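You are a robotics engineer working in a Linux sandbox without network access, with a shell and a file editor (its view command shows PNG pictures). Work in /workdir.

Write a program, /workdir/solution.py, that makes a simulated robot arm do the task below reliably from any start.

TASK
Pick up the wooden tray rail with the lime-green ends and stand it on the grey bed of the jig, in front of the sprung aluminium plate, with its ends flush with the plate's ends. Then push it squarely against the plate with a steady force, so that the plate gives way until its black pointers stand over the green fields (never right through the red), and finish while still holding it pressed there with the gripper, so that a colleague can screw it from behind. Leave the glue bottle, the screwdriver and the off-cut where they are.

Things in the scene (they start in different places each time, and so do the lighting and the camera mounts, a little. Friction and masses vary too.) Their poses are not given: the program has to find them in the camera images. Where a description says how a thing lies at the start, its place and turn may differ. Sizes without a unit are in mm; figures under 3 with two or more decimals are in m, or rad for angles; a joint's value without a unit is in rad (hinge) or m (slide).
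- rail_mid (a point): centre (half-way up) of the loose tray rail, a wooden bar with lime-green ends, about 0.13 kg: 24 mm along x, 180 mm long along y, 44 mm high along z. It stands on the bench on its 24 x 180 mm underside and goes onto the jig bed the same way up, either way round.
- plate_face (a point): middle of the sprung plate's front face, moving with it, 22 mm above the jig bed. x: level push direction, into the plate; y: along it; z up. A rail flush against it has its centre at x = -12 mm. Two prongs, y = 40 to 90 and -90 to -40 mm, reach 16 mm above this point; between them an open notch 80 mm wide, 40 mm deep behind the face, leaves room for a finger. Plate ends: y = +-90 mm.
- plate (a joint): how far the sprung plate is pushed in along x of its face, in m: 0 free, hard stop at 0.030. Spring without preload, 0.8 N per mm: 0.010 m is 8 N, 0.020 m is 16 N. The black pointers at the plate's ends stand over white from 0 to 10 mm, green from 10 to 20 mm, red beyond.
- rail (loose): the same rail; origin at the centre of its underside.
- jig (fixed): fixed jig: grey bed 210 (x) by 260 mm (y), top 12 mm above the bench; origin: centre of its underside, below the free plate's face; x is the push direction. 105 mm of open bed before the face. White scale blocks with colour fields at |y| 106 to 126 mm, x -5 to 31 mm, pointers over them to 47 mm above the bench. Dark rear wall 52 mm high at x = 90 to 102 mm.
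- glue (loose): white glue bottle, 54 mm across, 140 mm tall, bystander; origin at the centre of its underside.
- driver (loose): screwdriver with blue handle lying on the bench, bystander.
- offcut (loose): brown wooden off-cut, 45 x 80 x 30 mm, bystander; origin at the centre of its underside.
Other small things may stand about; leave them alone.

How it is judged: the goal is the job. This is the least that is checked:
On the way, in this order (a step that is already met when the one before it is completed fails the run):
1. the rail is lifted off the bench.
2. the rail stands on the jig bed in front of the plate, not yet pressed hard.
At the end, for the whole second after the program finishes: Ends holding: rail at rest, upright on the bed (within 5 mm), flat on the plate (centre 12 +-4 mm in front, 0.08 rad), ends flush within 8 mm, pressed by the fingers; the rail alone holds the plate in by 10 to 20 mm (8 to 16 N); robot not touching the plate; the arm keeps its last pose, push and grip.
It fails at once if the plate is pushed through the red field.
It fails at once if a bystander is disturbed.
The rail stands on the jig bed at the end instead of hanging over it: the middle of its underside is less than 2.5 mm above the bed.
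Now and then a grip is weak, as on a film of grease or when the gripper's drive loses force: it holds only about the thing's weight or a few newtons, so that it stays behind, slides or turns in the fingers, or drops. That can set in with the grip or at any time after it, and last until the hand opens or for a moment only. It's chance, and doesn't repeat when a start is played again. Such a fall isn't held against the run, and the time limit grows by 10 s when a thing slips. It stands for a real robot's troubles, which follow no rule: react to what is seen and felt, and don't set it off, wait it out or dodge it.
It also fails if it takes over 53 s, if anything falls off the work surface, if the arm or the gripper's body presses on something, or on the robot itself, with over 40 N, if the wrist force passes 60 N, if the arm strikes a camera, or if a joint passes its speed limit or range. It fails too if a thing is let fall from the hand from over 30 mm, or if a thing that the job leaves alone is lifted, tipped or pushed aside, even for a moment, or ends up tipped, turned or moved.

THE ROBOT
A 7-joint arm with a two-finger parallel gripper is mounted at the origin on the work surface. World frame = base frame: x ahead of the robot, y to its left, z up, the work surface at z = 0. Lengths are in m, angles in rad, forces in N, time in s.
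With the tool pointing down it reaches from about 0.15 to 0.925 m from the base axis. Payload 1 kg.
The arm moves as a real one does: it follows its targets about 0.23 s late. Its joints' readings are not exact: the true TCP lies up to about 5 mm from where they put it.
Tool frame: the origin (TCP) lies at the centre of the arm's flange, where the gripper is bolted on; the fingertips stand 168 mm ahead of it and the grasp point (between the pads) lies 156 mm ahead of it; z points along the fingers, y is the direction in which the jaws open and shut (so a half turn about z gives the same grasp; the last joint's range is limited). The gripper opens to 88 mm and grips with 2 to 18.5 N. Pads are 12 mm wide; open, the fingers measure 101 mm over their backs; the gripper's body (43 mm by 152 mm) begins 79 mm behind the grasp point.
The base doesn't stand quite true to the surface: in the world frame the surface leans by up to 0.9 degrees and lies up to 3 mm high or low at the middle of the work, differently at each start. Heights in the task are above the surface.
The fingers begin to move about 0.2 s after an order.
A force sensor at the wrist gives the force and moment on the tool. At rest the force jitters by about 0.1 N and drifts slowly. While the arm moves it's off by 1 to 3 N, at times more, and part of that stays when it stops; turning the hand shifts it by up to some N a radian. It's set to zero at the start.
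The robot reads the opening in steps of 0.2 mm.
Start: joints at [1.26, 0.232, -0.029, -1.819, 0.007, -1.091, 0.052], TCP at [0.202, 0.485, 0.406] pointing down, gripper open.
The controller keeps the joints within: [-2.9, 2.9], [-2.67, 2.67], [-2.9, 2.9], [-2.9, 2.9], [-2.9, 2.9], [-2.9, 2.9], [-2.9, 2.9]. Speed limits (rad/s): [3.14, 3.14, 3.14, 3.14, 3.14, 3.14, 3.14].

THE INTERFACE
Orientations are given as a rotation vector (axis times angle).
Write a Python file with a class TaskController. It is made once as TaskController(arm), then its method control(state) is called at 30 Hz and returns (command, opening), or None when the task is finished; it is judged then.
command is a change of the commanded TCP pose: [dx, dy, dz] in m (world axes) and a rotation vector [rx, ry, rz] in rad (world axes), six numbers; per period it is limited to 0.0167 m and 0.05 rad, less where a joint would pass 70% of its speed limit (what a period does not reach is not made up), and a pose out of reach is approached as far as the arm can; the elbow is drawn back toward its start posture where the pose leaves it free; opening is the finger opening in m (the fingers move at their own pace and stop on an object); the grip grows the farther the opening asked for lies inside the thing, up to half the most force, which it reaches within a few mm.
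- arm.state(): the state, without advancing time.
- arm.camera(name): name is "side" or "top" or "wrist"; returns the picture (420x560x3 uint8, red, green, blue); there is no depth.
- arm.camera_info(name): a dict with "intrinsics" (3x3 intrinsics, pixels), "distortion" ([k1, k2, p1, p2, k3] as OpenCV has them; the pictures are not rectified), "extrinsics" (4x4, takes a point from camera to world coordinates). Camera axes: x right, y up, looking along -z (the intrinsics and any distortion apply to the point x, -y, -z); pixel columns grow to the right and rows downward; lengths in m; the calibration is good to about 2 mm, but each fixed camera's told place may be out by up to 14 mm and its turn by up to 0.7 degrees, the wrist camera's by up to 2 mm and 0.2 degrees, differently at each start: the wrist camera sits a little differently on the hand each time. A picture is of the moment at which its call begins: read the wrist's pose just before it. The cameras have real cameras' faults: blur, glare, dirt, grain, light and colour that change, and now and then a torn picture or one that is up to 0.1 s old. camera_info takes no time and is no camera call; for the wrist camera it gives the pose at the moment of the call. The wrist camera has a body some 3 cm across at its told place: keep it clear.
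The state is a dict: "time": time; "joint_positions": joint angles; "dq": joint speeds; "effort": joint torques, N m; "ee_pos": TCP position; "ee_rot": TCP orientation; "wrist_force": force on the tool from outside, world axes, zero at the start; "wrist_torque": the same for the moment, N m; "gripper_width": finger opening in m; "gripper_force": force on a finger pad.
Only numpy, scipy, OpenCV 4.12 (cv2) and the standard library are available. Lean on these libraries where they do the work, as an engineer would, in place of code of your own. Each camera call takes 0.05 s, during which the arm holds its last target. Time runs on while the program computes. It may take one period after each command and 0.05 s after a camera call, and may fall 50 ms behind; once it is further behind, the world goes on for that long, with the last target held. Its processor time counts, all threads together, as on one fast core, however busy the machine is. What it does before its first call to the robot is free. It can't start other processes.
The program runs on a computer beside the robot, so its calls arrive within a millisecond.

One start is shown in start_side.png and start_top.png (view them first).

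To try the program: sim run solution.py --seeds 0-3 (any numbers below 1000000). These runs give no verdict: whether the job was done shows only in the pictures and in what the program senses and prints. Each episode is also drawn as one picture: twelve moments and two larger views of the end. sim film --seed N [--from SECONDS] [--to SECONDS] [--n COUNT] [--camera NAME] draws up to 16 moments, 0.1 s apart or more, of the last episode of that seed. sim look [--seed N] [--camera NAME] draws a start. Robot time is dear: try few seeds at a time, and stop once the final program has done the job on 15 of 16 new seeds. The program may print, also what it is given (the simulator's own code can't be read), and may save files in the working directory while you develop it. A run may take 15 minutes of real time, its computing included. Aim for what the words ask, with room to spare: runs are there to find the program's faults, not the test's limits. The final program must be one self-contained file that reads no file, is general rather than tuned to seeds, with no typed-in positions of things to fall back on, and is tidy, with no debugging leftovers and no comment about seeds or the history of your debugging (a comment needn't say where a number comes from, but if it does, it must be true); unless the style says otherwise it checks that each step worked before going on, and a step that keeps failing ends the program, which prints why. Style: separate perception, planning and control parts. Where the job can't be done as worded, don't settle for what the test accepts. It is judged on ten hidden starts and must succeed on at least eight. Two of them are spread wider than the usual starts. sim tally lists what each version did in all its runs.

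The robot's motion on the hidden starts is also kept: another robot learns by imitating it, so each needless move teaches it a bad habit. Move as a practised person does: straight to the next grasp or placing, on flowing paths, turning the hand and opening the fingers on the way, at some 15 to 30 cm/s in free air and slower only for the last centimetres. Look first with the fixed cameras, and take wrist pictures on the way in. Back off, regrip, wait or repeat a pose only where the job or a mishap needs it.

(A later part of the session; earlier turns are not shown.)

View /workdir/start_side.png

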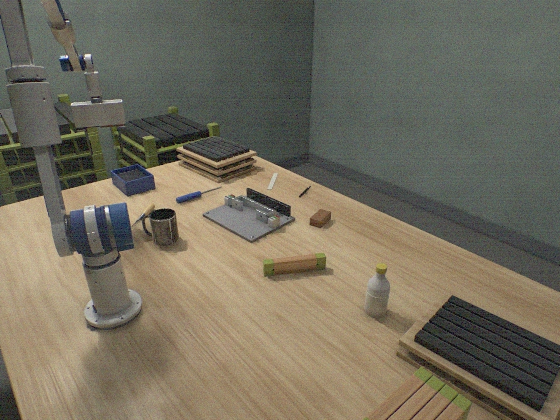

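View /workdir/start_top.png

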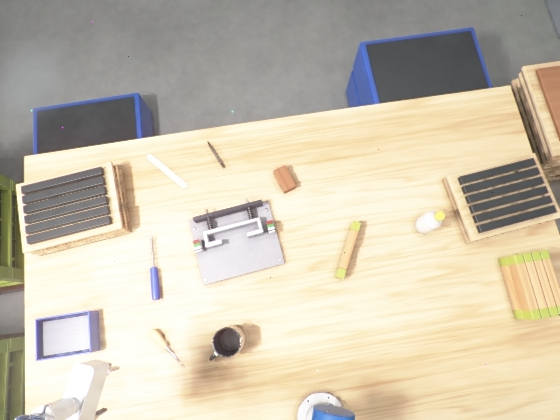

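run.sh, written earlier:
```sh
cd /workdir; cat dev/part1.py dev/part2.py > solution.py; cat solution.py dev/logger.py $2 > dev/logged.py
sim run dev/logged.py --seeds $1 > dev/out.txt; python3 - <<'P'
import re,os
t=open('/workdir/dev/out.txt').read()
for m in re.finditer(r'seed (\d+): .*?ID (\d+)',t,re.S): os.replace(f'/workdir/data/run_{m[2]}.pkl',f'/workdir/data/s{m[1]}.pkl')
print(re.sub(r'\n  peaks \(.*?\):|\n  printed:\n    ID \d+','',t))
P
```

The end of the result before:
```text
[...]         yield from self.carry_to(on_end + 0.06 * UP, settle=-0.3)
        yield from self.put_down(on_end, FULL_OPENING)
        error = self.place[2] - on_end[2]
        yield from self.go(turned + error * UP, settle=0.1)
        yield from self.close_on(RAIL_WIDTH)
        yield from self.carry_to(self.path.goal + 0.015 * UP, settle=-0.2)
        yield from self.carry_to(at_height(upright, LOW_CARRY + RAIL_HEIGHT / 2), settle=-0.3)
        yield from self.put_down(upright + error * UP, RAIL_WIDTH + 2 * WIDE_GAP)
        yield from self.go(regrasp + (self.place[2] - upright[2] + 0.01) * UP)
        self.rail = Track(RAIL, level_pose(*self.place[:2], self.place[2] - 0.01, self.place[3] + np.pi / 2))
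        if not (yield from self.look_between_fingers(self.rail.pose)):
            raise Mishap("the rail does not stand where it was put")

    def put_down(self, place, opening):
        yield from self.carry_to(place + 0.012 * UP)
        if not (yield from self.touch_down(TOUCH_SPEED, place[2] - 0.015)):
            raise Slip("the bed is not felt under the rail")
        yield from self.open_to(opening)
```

```bash
cd /workdir; python3 dev/an.py log 13 11.7 12.8 4; python3 dev/an.py pic 12 9 17 2 | cut -c1-130|head -14; cat > dev/x.py <<'E'
from an import *
for s in (1,2,4,5,7,8,9,10):
    L,P=load(s);n=[i for i,l in enumerate(L) if 'touch' in l['ph']][-1]
    W=np.array([np.r_[l['st']['wrist_force'],l['st']['wrist_torque']] for l in L[n-14:n+5]]);W-=np.median(W[:10],0)
    R=make_pose(0,L[n]['st']['ee_rot'])[:3,:3];F=W[:,:3]@R;T=W[:,3:]@R
    print(s,'Fz',W[10:,2],'end',(T[10:,1]-.178*F[10:,0])/.09,'T',T[10:,1]/.09)
    e=[seen_end(f[2][0],make_pose(p['st']['ee_pos'],p['st']['ee_rot'])) for p in P if p['st']['gripper_force']>5 and p['st']['time']<9 for f in p['fits'][:1] if f[0]=='RAIL'];print('   slip',np.sort(np.linalg.norm(e-e[0],axis=1))[-4:]*1e3)
E
python3 dev/x.py
```

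View /workdir/m0.jpg

```text
11.79 approach [365.7 -33.0  31.3] [ 56.7 -16.6   1.4] [ 1.7  1.7 11.0 -8.7  8.9  3.0] F [ 0.0  0.1  0.3] w 60.1 g 0.0 cpu 1
11.93 approach [365.5 -33.1  24.8] [ 56.7 -16.7   1.5] [ 1.4  1.6  4.7 -8.6  8.5  3.5] F [ 0.3 -0.3 -0.2] w 60.1 g 0.0 cpu 1
12.06 ght/close_on [365.4 -33.3  22.0] [ 56.8 -16.7   1.5] [ 1.4  1.4  2.0 -7.5  7.3  3.3] F [ 0.1 -0.4 -0.3] w 60.1 g 0.0 cpu 1
12.19 ght/close_on [365.4 -33.4  21.1] [ 56.8 -16.8   1.4] [ 1.4  1.3  1.1 -6.8  6.0  3.0] F [ 0.1 -0.2  0.0] w 60.1 g 0.0 cpu 2
12.32 ght/close_on [365.2 -33.3  20.8] [ 56.9 -16.8   1.5] [ 1.1  1.4  0.8 -5.5  5.4  3.6] F [-0.9 -0.0  1.2] w 44.0 g 9.3 cpu 1
12.46 over/open_to [365.2 -33.3  20.7] [ 56.9 -16.9   1.5] [-0.0  0.0 -0.0 -0.1 -0.2  0.3] F [-2.5  0.0 11.4] w 44.0 g 9.3 cpu 1
12.59 over/open_to [365.2 -33.3  20.7] [ 56.8 -16.8   1.6] [ 0.0 -0.0  0.0 -1.4  1.3  1.4] F [-0.9  0.3  8.4] w 44.0 g 9.3 cpu 2
12.72 over/open_to [365.2 -33.3  20.6] [ 56.6 -16.6   1.7] [ 0.0  0.0 -0.1 -5.3  4.0  3.0] F [-0.2  0.2 -0.1] w 50.4 g 0.0 cpu 1
 9.02 cover/seek  | RAIL 0.61 87 [ 531.8   48.5   22.5] -42.1 sd[ 0.5  0.3  1.5]
 9.38 approach  | RAIL 0.60 86 [ 532.2   48.2   22.1] -41.9 sd[ 0.5  0.3  1.5]
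 9.75 approach  | RAIL 0.57 92 [ 532.2   48.9   23.1] -42.6 sd[ 0.4  0.3  1.3]
10.12 approach  | RAIL 0.87 62 [ 531.7   50.1   23.9] -43.2 sd[ 0.4  0.3  1.1]
10.48 approach  | RAIL 0.89 63 [ 531.7   50.0   24.5] -43.2 sd[ 0.3  0.3  0.9]
11.85 p/close_on  | RAIL 0.68 46 end [  76.1    0.5  157.6]
12.52 er/open_to  | RAIL 0.79 46 [ 532.4   49.3   20.3] -44.3 sd[ 1.9  0.2  1.2]
14.02 p/close_on  | RAIL 0.73 46 end [ 74.9  -0.1 156.3]
14.38 transfer  | RAIL 0.75 46 end [ 74.9  -0.1 156.2]
14.75 transfer  | RAIL 0.83 46 end [  75.0    0.1  156.1]
15.12 transfer  | RAIL 0.79 46 end [ 75.0  -0.2 155.9] | JIG 0.66 147 [443.2 232.4  -2.8] -11.6 sd[ 0.5  0.4  1.0]
15.48 transfer  | RAIL 0.79 46 end [  75.1    0.0  155.4] | JIG 0.73 87 [443.2 231.9  -1.9] -10.9 sd[ 0.3  0.5  0.7]
15.85 transfer  | RAIL 0.83 46 end [ 75.4  -0.2 153.7] | JIG 0.73 90 [ 443.8  232.8    0.4] -11.7 sd[ 0.2  0.4  0.5]
16.22 transfer  | RAIL 0.83 46 end [ 75.1  -0.1 156.3] | JIG 0.78 98 [ 443.3  231.5    1.9] -11.9 sd[ 0.2  0.3  0.5]
1 Fz [ 0.1 -0.1 -0.1  0.0  0.4  9.8 19.9 19.6 19.1] end [ 0.1  0.1 -0.4 -0.3 -0.5 -0.3 -0.1 -0.1 -0.1] T [-0.0 -0.1 -0.0 -0.0 -0.0 -0.3  0.8  0.9  0.8]
   slip [ 4.5  4.5  4.6  5.3]
2 Fz [-0.1 -0.1 -0.1 -0.4  5.7 10.6 16.9 12.3  9.6] end [ 0.2 -0.1  0.3 -0.0 -0.2  0.1  0.2 -0.1  0.1] T [ 0.0  0.1  0.0  0.0  1.5  3.2  6.4  4.5  3.4]
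   slip [ 1.1  1.2  1.4  2.4]
4 Fz [-0.2  0.2  0.8  1.8  6.6  9.9 10.6 10.9 11.0] end [ 0.2  0.1 -0.0 -0.9 -0.3 -1.1 -0.9 -1.0 -1.0] T [ 0.1  0.1  0.3  0.1  0.8  2.0  2.2  2.2  2.3]
   slip [  2.0   5.6   5.8  13.7]
5 Fz [-0.0 -0.1  0.1  0.1  5.9 15.7 18.4 16.8 13.8] end [-0.6 -0.1 -0.6 -0.6 -0.3 -0.7 -1.0 -0.6 -1.0] T [ 0.0 -0.1  0.0  0.1  0.9 -1.7 -3.2 -3.3 -3.2]
   slip [ 1.7  2.1  2.4  3.7]
7 Fz [  1.1   1.4   1.6   2.1  12.1  17.5  15.0  12.9  11.2] end [-0.6 -0.9 -0.8 -1.0 -0.9 -0.3 -0.3 -0.6 -0.3] T [ 0.3  0.3  0.4  0.5  1.3  3.2  3.4  2.9  2.5]
   slip [ 1.8  1.9  1.9  2.0]
8 Fz [  0.1   0.2   0.7   0.7   1.9  12.6  18.3  18.8  18.8] end [ 0.1 -0.3 -0.5  0.2 -0.3 -0.3 -0.6 -0.4 -0.3] T [ 0.0 -0.0 -0.1  0.0  0.1  3.1  5.8  5.7  6.2]
   slip [ 1.7  1.7  1.7  1.7]
9 Fz [  0.2   0.4   0.0   0.0   6.0   9.3  10.4   9.8   9.2] end [-0.4 -0.1  0.1 -0.2  0.4  0.3  0.0  0.1  0.2] T [ 0.0  0.0 -0.0 -0.0 -0.9 -1.7 -1.6 -1.5 -1.4]
   slip [ 2.8  2.8  3.0  3.2]
10 Fz [-0.1 -0.2 -0.2 -0.0  7.7 10.9 13.4 13.8  9.8] end [ 0.3 -0.7 -1.2 -0.2 -0.6 -0.2 -0.3 -0.1  0.4] T [ 0.1 -0.0 -0.0  0.0  1.3  2.0  2.3  2.5  1.6]
   slip [ 0.9  1.0  1.1  1.2]
```

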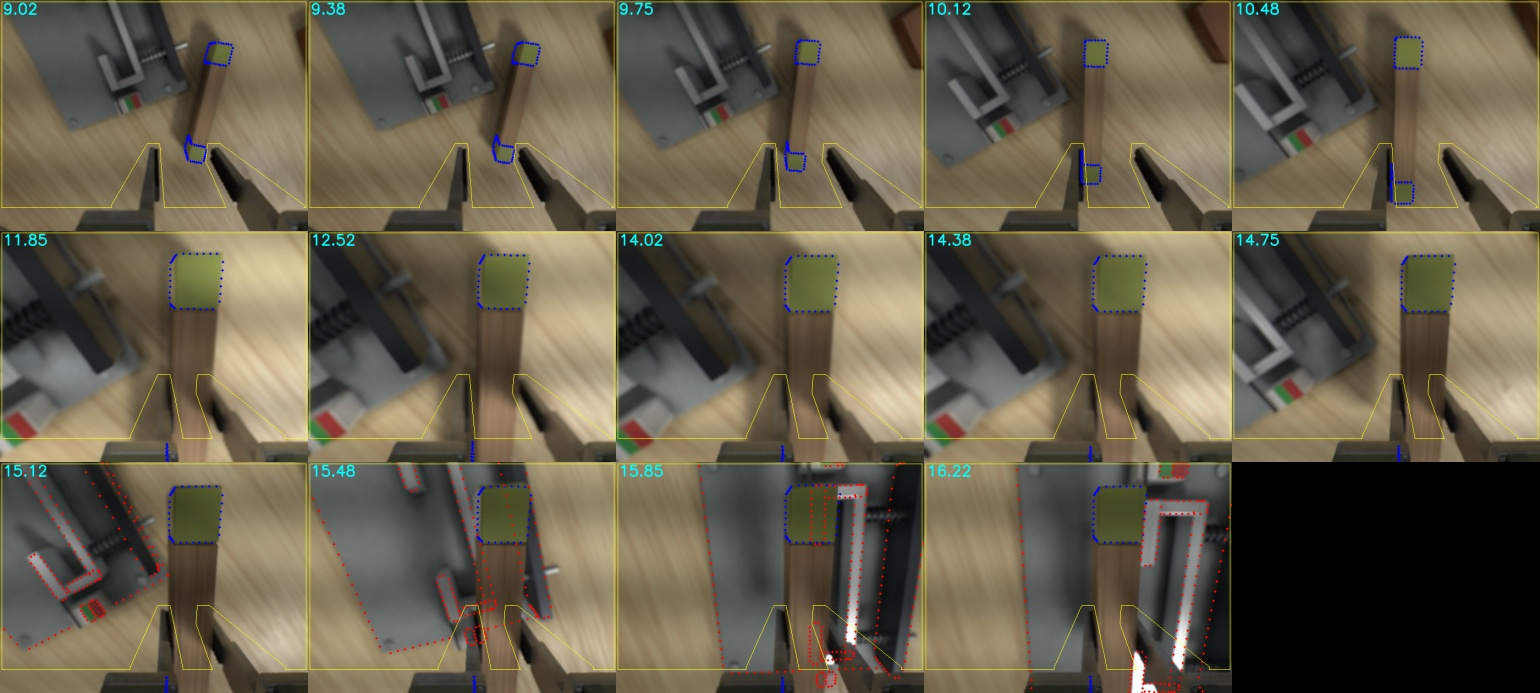

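```bash
cd /workdir; python3 dev/an.py log 12 11.8 12.4 1 | cut -c1-20,110-; PYTHONPATH=dev python3 - <<'E'
from ed import *
s=open('dev/part2.py').read()
s=rep(s,'''            if self.bumped():
                self.path.hold(self.place)''','''            if self.bumped() and goal[2] < self.place[2] + 0.005:
                self.path.hold(self.place)''')
s=between(s,'        while self.place[2] > lowest:','    # ---- the job','''        while self.place[2] > lowest:
            self.check_holding()
            self.free_force = self.recent_force(16)
            if self.bumped() or (self.rates()[0] < 0.06 and self.force[2] - self.free_force[2] > TOUCH_FORCE):
                self.stop_lowering()
                yield from self.wait_until(self.now + 2.5 * PERIOD)
                if self.recent_force(3)[2] - self.free_force[2] > TOUCH_FORCE:
                    return True
            self.path.shift(-UP * speed * PERIOD)
            yield
        self.stop_lowering()
        return False

    def stop_lowering(self):
        self.path.hold(at_height(self.follower.sent, self.place[2]))

''')
s=rep(s,'2.2, 8.0','2.5, 8.0')
s=rep(s,'self.path.goal = self.path.goal + speed * PERIOD * forward + rise * UP','self.path.shift(speed * PERIOD * forward + rise * UP)')
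s=rep(s,'    def move(self, now','    def shift(self, change):\n        self.goal = self.goal + change\n\n    def move(self, now')
s=rep(s,'''            rise = np.clip(0.0006''','''
            # Keep the rail seated, but do not follow it down if it slides up between the pads.
            rise = np.clip(0.0006''')
s=rep(s,'''        if all(self.slip_in(self.wrist_view()) > SLIP_LIMIT for _ in range(2)):''','''        if all(self.slip_in(self.wrist_view()) > SLIP_LIMIT for _ in range(3)):''')
# keep the checks together with the other sensing helpers
i=s.index('    def check_grip');j=s.index('    def press(');blk=s[i:j];s=s[:i]+s[j:]
s=rep(s,'    def slip_in',blk.replace('the grip gave way while pressing','the grip is too weak to press with')+'    def slip_in')
s=rep(s,'''# The hand's place is planned as (x, y, z) of the grasp point and (yaw, pitch, roll) from pointing down.
''','''# The hand's place is planned as (x, y, z) of the grasp point and (yaw, pitch, roll) from pointing down.

''')
s=between(s,'            if result and abs(result.overhang)','        print("Holding by travel','''            if result and abs(result.overhang) < 0.005 and abs(result.depth - PRESS_DEPTH) < 0.004:
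                print(f"Holding: {result}")
                return
        if result:
            self.held = np.linalg.inv(self.tool) @ result.rail
            raise Mishap(f"not seated as it should be: {result}")
''')
open('dev/part2.py','w').write(s)
s=open('dev/part1.py').read()
s=rep(s,'0.015, 0.15, 0.03, 0.1)','0.015, 0.15, 0.01, 0.1)')
s=rep(s,'Joint = namedtuple("Joint", "rail depth overhang")\n','''

class Joint(namedtuple("Joint", "rail depth overhang")):
    """How the rail sits against the plate."""

    def __str__(self):
        return f"plate in by {1000 * self.depth:.1f} mm, ends off by {1000 * abs(self.overhang):.1f} mm"
''')
open('dev/part1.py','w').write(s)
E
bash dev/run.sh 13 dev/drop.py; awk 'length>120' solution.py; sim run solution.py --seeds 1000-1007 | sed 's/peaks (.*)://'
```

```text
11.82 asp/close_on [ w 24.0 g 9.3 cpu 2
11.85 transfer [ 5324.0 g 9.2 cpu 19
11.93 transfer [ 5324.0 g 9.2 cpu 1
11.97 transfer [ 5324.0 g 9.2 cpu 1
12.00 transfer [ 5324.0 g 9.2 cpu 2
12.03 transfer [ 5324] w 24.0 g 5.9 cpu 14
12.12 r/touch_down [ w 24.0 g 4.7 cpu 1
12.15  [ 531.9   48.7 cpu 1
12.18 over/open_to [ w 24.0 g 4.7 cpu 1
12.22 over/open_to [ w 24.0 g 4.7 cpu 1
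12.25 over/open_to [ w 24.0 g 4.7 cpu 1
12.28 over/open_to [ w 24.0 g 4.7 cpu 1
12.32 over/open_to [ w 24.0 g 4.7 cpu 0
12.35 over/open_to [ w 24.0 g 4.7 cpu 1
12.38 over/open_to [ w 24.0 g 4.7 cpu 1
seed 13: ran (41.44 s, 0.11 s of it while the program computed) {'wrist_N': 14.69, 'joint_speed': 0.65}
    inject drop 0.91 s into transfer
    6.1 s: the rail has left the fingers
    The rail has toppled. Which side was up is inferred from its fall: please check it.
    13.0 s: the rail has left the fingers
    The rail has toppled. Which side was up is inferred from its fall: please check it.
    Holding: plate in by 14.9 mm, ends off by 0.3 mm
    after hold: moved [ 0.04  0.01 -0.02] F [-13.5   2.8   6.4]
seed 13 drawn, picture: /workdir/pics/film_33_13.png
1 run

seed 1000: ran (12.69 s, 0.09 s of it while the program computed)
   {'wrist_N': 14.52, 'joint_speed': 0.29}
  printed:
    Holding: plate in by 13.6 mm, ends off by 0.0 mm
seed 1001: ran (11.89 s, 0.21 s of it while the program computed)
   {'wrist_N': 14.5, 'joint_speed': 0.29}
  printed:
    Holding: plate in by 13.7 mm, ends off by 1.4 mm
seed 1002: ran (13.13 s, 0.08 s of it while the program computed)
   {'wrist_N': 18.62, 'joint_speed': 0.44}
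  printed:
    Holding: plate in by 15.7 mm, ends off by 0.1 mm
seed 1003: ran (12.2 s, 0.08 s of it while the program computed)
   {'wrist_N': 17.23, 'joint_speed': 0.4}
  printed:
    Holding: plate in by 13.7 mm, ends off by 2.1 mm
seed 1004: ran (12.16 s, 0.11 s of it while the program computed)
   {'wrist_N': 16.88, 'joint_speed': 0.23}
  printed:
    Holding: plate in by 13.9 mm, ends off by 0.6 mm
seed 1005: ran (11.92 s, 0.07 s of it while the program computed)
   {'wrist_N': 13.86, 'joint_speed': 0.36}
  printed:
    Holding: plate in by 13.3 mm, ends off by 0.7 mm
seed 1006: ran (13.38 s, 0.07 s of it while the program computed)
   {'wrist_N': 18.19, 'joint_speed': 0.36}
  printed:
    Holding: plate in by 15.2 mm, ends off by 0.2 mm
seed 1007: ran (13.05 s, 0.1 s of it while the program computed)
   {'wrist_N': 15.36, 'joint_speed': 0.33}
  printed:
    Holding: plate in by 14.7 mm, ends off by 0.7 mm
seed 1000 drawn, picture: /workdir/pics/film_41_1000.png
seed 1001 drawn, picture: /workdir/pics/film_41_1001.png
seed 1002 drawn, picture: /workdir/pics/film_41_1002.png
seed 1003 drawn, picture: /workdir/pics/film_41_1003.png
seed 1004 drawn, picture: /workdir/pics/film_41_1004.png
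seed 1005 drawn, picture: /workdir/pics/film_41_1005.png
seed 1006 drawn, picture: /workdir/pics/film_41_1006.png
seed 1007 drawn, picture: /workdir/pics/film_41_1007.png
8 run
```

```bash
cd /workdir; python3 dev/an.py log 13 12.2 13.1 2; python3 dev/an.py log 13 13 24 1 | grep -A14 -m1 carry_to | sed -n '1p;7p;14p'
```

```text
12.22 ght/close_on [367.4 -32.3  20.7] [ 54.9 -17.1   0.4] [ 1.3  1.2  0.9 -7.0  6.5  4.5] F [ 0.1  0.0  0.1] w 60.1 g 0.0 cpu 1
12.29 ght/close_on [367.4 -32.3  20.5] [ 54.9 -17.1   0.4] [ 1.3  1.2  0.7 -7.0  6.0  4.5] F [-0.0  0.1 -0.0] w 53.6 g 0.0 cpu 0
12.36 ght/close_on [367.1 -32.1  20.4] [ 54.9 -17.1   0.4] [ 1.0  1.4  0.5 -6.0  5.8  5.1] F [-0.9 -0.0  0.9] w 44.0 g 9.3 cpu 2
12.43 ght/carry_to [367.1 -32.1  20.3] [ 54.9 -17.1   0.5] [ 1.1  1.4  0.3 -6.2  5.5  5.7] F [-1.8 -0.1  7.2] w 44.0 g 9.2 cpu 2
12.49 ght/carry_to [367.1 -32.1  20.3] [ 54.9 -17.1   0.5] [ 1.1  1.4 -1.2 -6.3  5.1  6.2] F [-2.7 -0.2 12.5] w 44.0 g 9.2 cpu 1
12.56 ght/carry_to [367.2 -32.2  20.3] [ 54.9 -17.1   0.4] [ 1.1  1.3 -4.7 -5.8  5.1  5.6] F [ 0.2  0.2  0.8] w 44.0 g 9.3 cpu 1
12.62 ght/carry_to [367.0 -32.4  20.1] [ 55.0 -17.1   0.4] [  0.9   1.1 -10.9  -5.3   5.8   5.1] F [ 0.1  0.1 -0.6] w 44.0 g 6.0 cpu 1
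12.69 ght/carry_to [366.7 -32.5  21.1] [ 55.0 -17.1   0.4] [  0.7   0.9 -18.5  -5.2   6.0   5.2] F [ 0.2 -0.3 -0.6] w 44.0 g 5.9 cpu 1
12.76 ght/carry_to [366.4 -32.2  23.9] [ 55.0 -17.1   0.5] [  0.3   1.3 -26.7  -4.8   5.1   6.2] F [ 0.3  0.5 -1.0] w 44.0 g 5.9 cpu 1
12.82 ght/carry_to [365.5 -31.9  28.6] [ 55.0 -17.2   0.6] [ -0.6   1.5 -34.6  -4.8   4.7   7.5] F [ 0.8  0.8 -0.7] w 44.0 g 5.9 cpu 1
12.89 ght/carry_to [365.4 -32.1  35.5] [ 55.0 -17.2   0.5] [ -0.7   1.4 -41.0  -5.0   4.3   7.4] F [ 0.6 -0.2 -1.2] w 43.6 g 5.8 cpu 2
12.96 ght/carry_to [365.5 -32.0  44.6] [ 55.0 -17.2   0.5] [ -0.6   1.5 -45.2  -4.7   3.6   7.2] F [ 0.2  1.4  0.2] w 25.1 g 0.0 cpu 1
13.03 over/open_to [365.7 -31.9  55.3] [ 55.0 -17.3   0.5] [ -0.4   1.5 -46.7  -4.3   3.0   6.8] F [-0.5 -1.1  0.3] w 6.6 g 0.0 cpu 1
13.09 over/open_to [366.0 -31.9  67.1] [ 55.1 -17.3   0.5] [ -0.1   1.6 -41.5  -3.7   2.4   6.1] F [ 0.5 -1.2  0.4] w 1.6 g 0.0 cpu 1
18.81 ght/carry_to [365.6 -33.7  21.5] [ 54.8 -18.4   0.3] [ 0.4  0.9  0.2 -2.5  3.5  2.8] F [-0.8 -0.6  4.7] w 44.0 g 9.3 cpu 1
19.01 ght/carry_to [365.6 -33.8  21.5] [ 54.7 -18.4   0.3] [ 0.4  0.9 -7.6 -2.8  3.2  4.0] F [-1.6  0.4  6.3] w 44.0 g 9.3 cpu 1
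19.24 ght/carry_to [363.7 -33.3  29.4] [ 54.7 -18.3   0.6] [ -1.5   1.4 -35.3  -4.1   4.7   7.7] F [-0.2 -0.0 -1.3] w 44.0 g 9.2 cpu 1
Traceback (most recent call last):
  File "/workdir/dev/an.py", line 28, in <module>
    if a<=st['time']<=b: print('%5.2f'%st['time'],l['ph'][-12:],l['place'][:3]*1e3,np.degrees(l['place'][3:]),(l['place']-l['sent'])*1e3,'F',st['wrist_force'],'w %.1f g %.1f cpu %d'%(st['gripper_width']*1e3,st['gripper_force'],l['cpu']*1e3))
                         ~~~~~^^^^^^^^^^^^^^^^^^^^^^^^^^^^^^^^^^^^^^^^^^^^^^^^^^^^^^^^^^^^^^^^^^^^^^^^^^^^^^^^^^^^^^^^^^^^^^^^^^^^^^^^^^^^^^^^^^^^^^^^^^^^^^^^^^^^^^^^^^^^^^^^^^^^^^^^^^^^^^^^^^^^^^^^^^^^^^^^^^^^^^^^^^^^^^^^^^^^^^^^^^^^^^^^^^^
BrokenPipeError: [Errno 32] Broken pipe
```

```bash
cd /workdir; PYTHONPATH=dev python3 - <<'E'
from ed import *
s=open('dev/part2.py').read()
s=rep(s,'FIRM_GRIP = 5.0','FIRM_GRIP = 7.0             # three quarters of the full grip')
s=between(s,'        fall = self.rail.pose','        on_end, turned','''        left = np.array([-np.sin(self.place[3]), np.cos(self.place[3])])
        fall = (self.rail.pose[:2, 3] - (self.place if self.last_felt is None else self.last_felt)[:2]) @ left
        if self.top_side is None or abs(fall) > RAIL_WIDTH:
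            self.top_side = fall * left
        side = np.copysign(1, self.top_side @ left)
''')
s=rep(s,'        self.gap = WIDE_GAP\n','        self.top_side = None            # the way a toppled rail\'s top points\n        self.gap = WIDE_GAP\n')
open('dev/part2.py','w').write(s)
E
cat dev/part1.py dev/part2.py > solution.py; for r in 2000-2007 2008-2015; do sim run solution.py --seeds $r | sed 's/peaks (.*)://' | grep -v -e drawn -e printed; done
```

```text
seed 2000: ran (12.96 s, 0.09 s of it while the program computed)
   {'wrist_N': 14.38, 'joint_speed': 0.27}
    Holding: plate in by 13.6 mm, ends off by 0.3 mm
seed 2001: ran (13.55 s, 0.05 s of it while the program computed)
   {'wrist_N': 18.88, 'joint_speed': 0.41}
    Holding: plate in by 15.4 mm, ends off by 0.3 mm
seed 2002: ran (11.95 s, 0.1 s of it while the program computed)
   {'wrist_N': 15.15, 'joint_speed': 0.31}
    Holding: plate in by 13.1 mm, ends off by 0.2 mm
seed 2003: ran (13.79 s, 0.07 s of it while the program computed)
   {'wrist_N': 14.97, 'joint_speed': 0.27}
    Holding: plate in by 14.1 mm, ends off by 0.3 mm
seed 2004: ran (12.43 s, 0.07 s of it while the program computed)
   {'wrist_N': 13.75, 'joint_speed': 0.2}
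    Holding: plate in by 14.3 mm, ends off by 1.2 mm
seed 2005: ran (11.47 s, 0.07 s of it while the program computed)
   {'wrist_N': 15.23, 'joint_speed': 0.35}
    Holding: plate in by 13.9 mm, ends off by 1.0 mm
seed 2006: ran (11.67 s, 0.07 s of it while the program computed)
   {'wrist_N': 17.73, 'joint_speed': 0.39}
    Holding: plate in by 13.4 mm, ends off by 0.4 mm
seed 2007: ran (13.46 s, 0.17 s of it while the program computed)
   {'wrist_N': 14.14, 'joint_speed': 0.29}
    Holding: plate in by 14.0 mm, ends off by 1.4 mm
8 run
seed 2008: ran (13.02 s, 0.11 s of it while the program computed)
   {'wrist_N': 13.87, 'joint_speed': 0.22}
    Holding: plate in by 15.3 mm, ends off by 0.9 mm
seed 2009: ran (12.02 s, 0.1 s of it while the program computed)
   {'wrist_N': 14.52, 'joint_speed': 0.41}
    Holding: plate in by 13.6 mm, ends off by 0.1 mm
seed 2010: ran (12.84 s, 0.23 s of it while the program computed)
   {'wrist_N': 14.76, 'joint_speed': 0.4}
    Holding: plate in by 13.6 mm, ends off by 1.1 mm
seed 2011: ran (13.62 s, 0.17 s of it while the program computed)
   {'wrist_N': 18.24, 'joint_speed': 0.4}
    Holding: plate in by 16.0 mm, ends off by 0.3 mm
seed 2012: ran (12.52 s, 0.07 s of it while the program computed)
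   {'wrist_N': 15.51, 'joint_speed': 0.3}
    Holding: plate in by 13.0 mm, ends off by 0.6 mm
seed 2013: ran (12.05 s, 0.08 s of it while the program computed)
   {'wrist_N': 13.62, 'joint_speed': 0.29}
    Holding: plate in by 13.4 mm, ends off by 0.2 mm
seed 2014: ran (13.27 s, 0.11 s of it while the program computed)
   {'wrist_N': 16.17, 'joint_speed': 0.34}
    Holding: plate in by 14.1 mm, ends off by 1.5 mm
seed 2015: ran (13.05 s, 0.07 s of it while the program computed)
   {'wrist_N': 14.1, 'joint_speed': 0.34}
    Holding: plate in by 13.1 mm, ends off by 0.4 mm
8 run
```

```bash
cd /workdir; python3 - <<'E'
import cv2,glob,numpy as np
a=[];b=[]
for s in range(2000,2016):
    im=cv2.imread(glob.glob(f'pics/film_*_{s}.png')[0])
    a.append(cv2.resize(im[675:,:600],(340,255),interpolation=3))
    b.append(cv2.resize(np.hstack([im[60:200,70:240],im[510:650,970:1140]]),None,fx=1.15,fy=1.15))
for n,o in(('m0',a),('m1',b)): cv2.imwrite(n+'.jpg',np.vstack([np.hstack(o[k:k+4]) for k in range(0,16,4)]))
E
sim tally | tail -12; grep -n -i -E 'seed|debug|pickle|open\(' solution.py; wc -l solution.py; python3 - <<'E'
import re
s=open('/workdir/solution.py').read()
print([n for n in set(re.findall(r'\b[A-Z][A-Z_]{3,}\b|(?<=def )\w+',s)) if len(re.findall(r'\b'+n+r'\b',s))<2])
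E
```

View /workdir/m0.jpg

View /workdir/m1.jpg

```text
version 3, dev/logged.py: 2 runs, on seeds 0-1; peak wrist force 16 N, highest fall 0 mm, largest shift of a thing to be left alone 0 mm
version 4, dev/logged.py: 4 runs, on seeds 11,18,47,56; peak wrist force 17 N, highest fall 0 mm, largest shift of a thing to be left alone 0 mm
version 5, dev/logged.py: 8 runs, on seeds 1-8; peak wrist force 21 N, highest fall 0 mm, largest shift of a thing to be left alone 0 mm
version 6, dev/logged.py: 4 runs, on seeds 3-6; peak wrist force 36 N, highest fall 51 mm, largest shift of a thing to be left alone 0 mm
version 7, dev/logged.py: 3 runs, on seeds 3,5-6; peak wrist force 20 N, highest fall 27 mm, largest shift of a thing to be left alone 0 mm
version 8, dev/logged.py: 1 runs, on seeds 9; peak wrist force 18 N, highest fall 0 mm, largest shift of a thing to be left alone 0 mm
version 9, dev/logged.py: 1 runs, on seeds 10; peak wrist force 14 N, highest fall 0 mm, largest shift of a thing to be left alone 0 mm
version 10, dev/logged.py: 2 runs, on seeds 2,7; peak wrist force 19 N, highest fall 0 mm, largest shift of a thing to be left alone 0 mm
version 11, dev/logged.py: 4 runs, on seeds 12-15; peak wrist force 15 N, highest fall 65 mm, largest shift of a thing to be left alone 0 mm
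version 12, dev/logged.py: 1 runs, on seeds 13; peak wrist force 15 N, highest fall 56 mm, largest shift of a thing to be left alone 0 mm
version 13, solution.py: 8 runs, on seeds 1000-1007; peak wrist force 19 N, highest fall 0 mm, largest shift of a thing to be left alone 0 mm
version 14, solution.py as it stands: 16 runs, on seeds 2000-2015; peak wrist force 19 N, highest fall 0 mm, largest shift of a thing to be left alone 0 mm
1080 solution.py
['TM_CCORR', 'MORPH_OPEN', 'INTER_NEAREST', '__str__']
```

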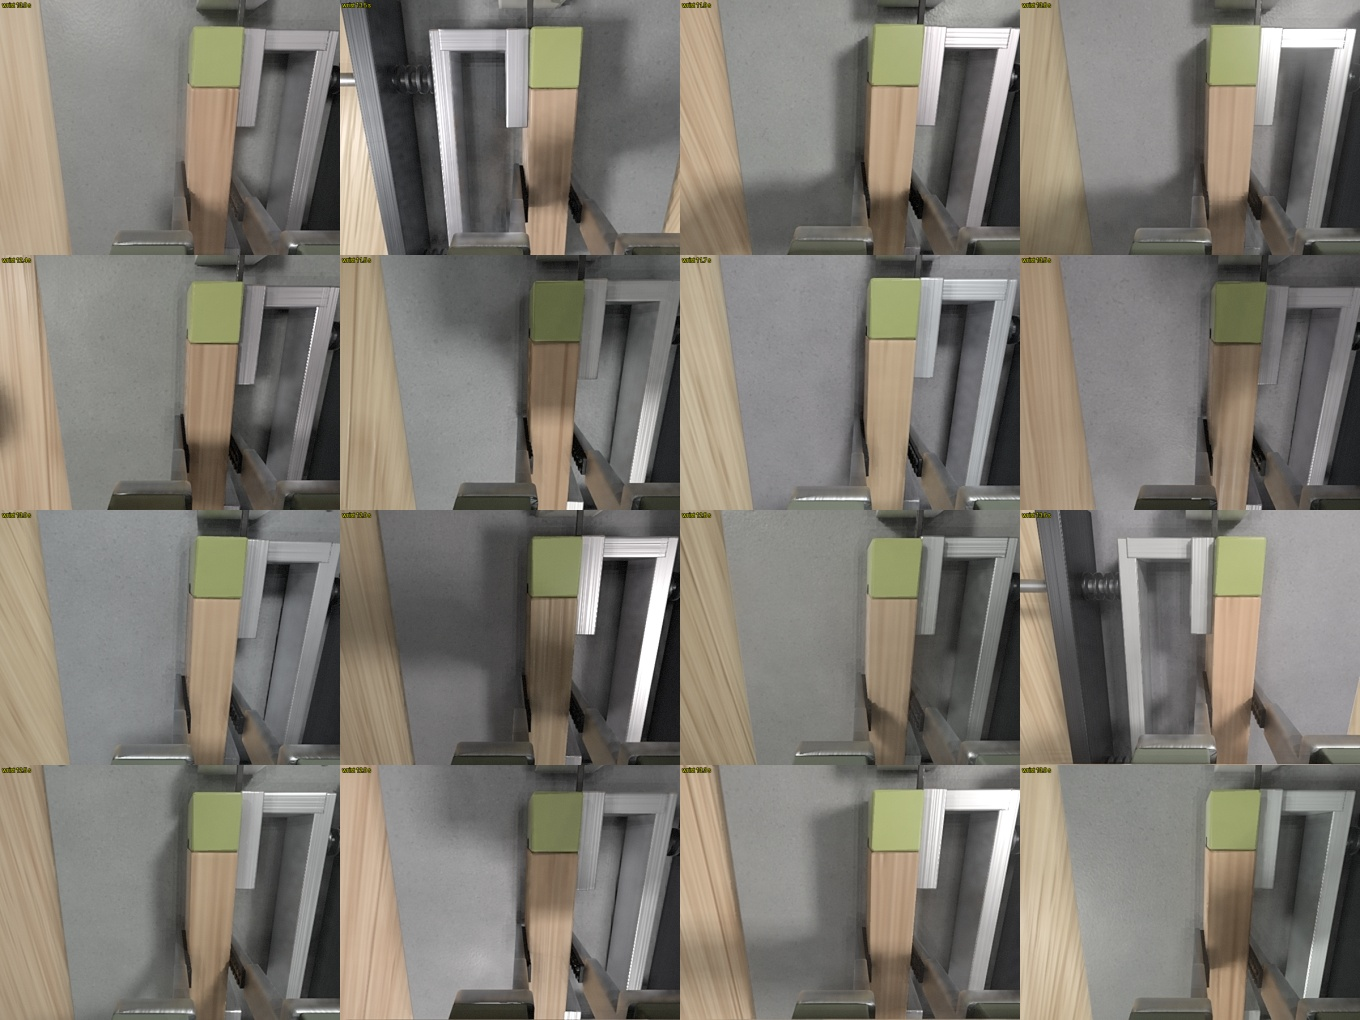

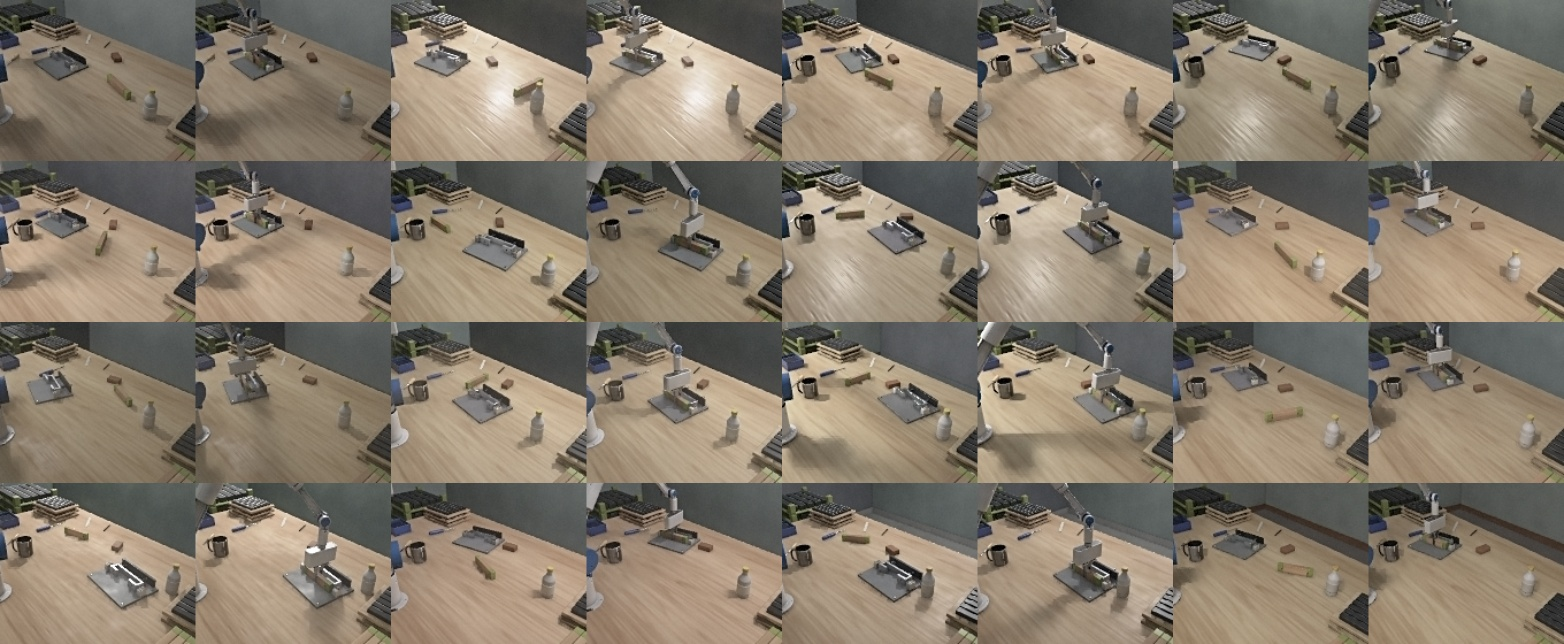

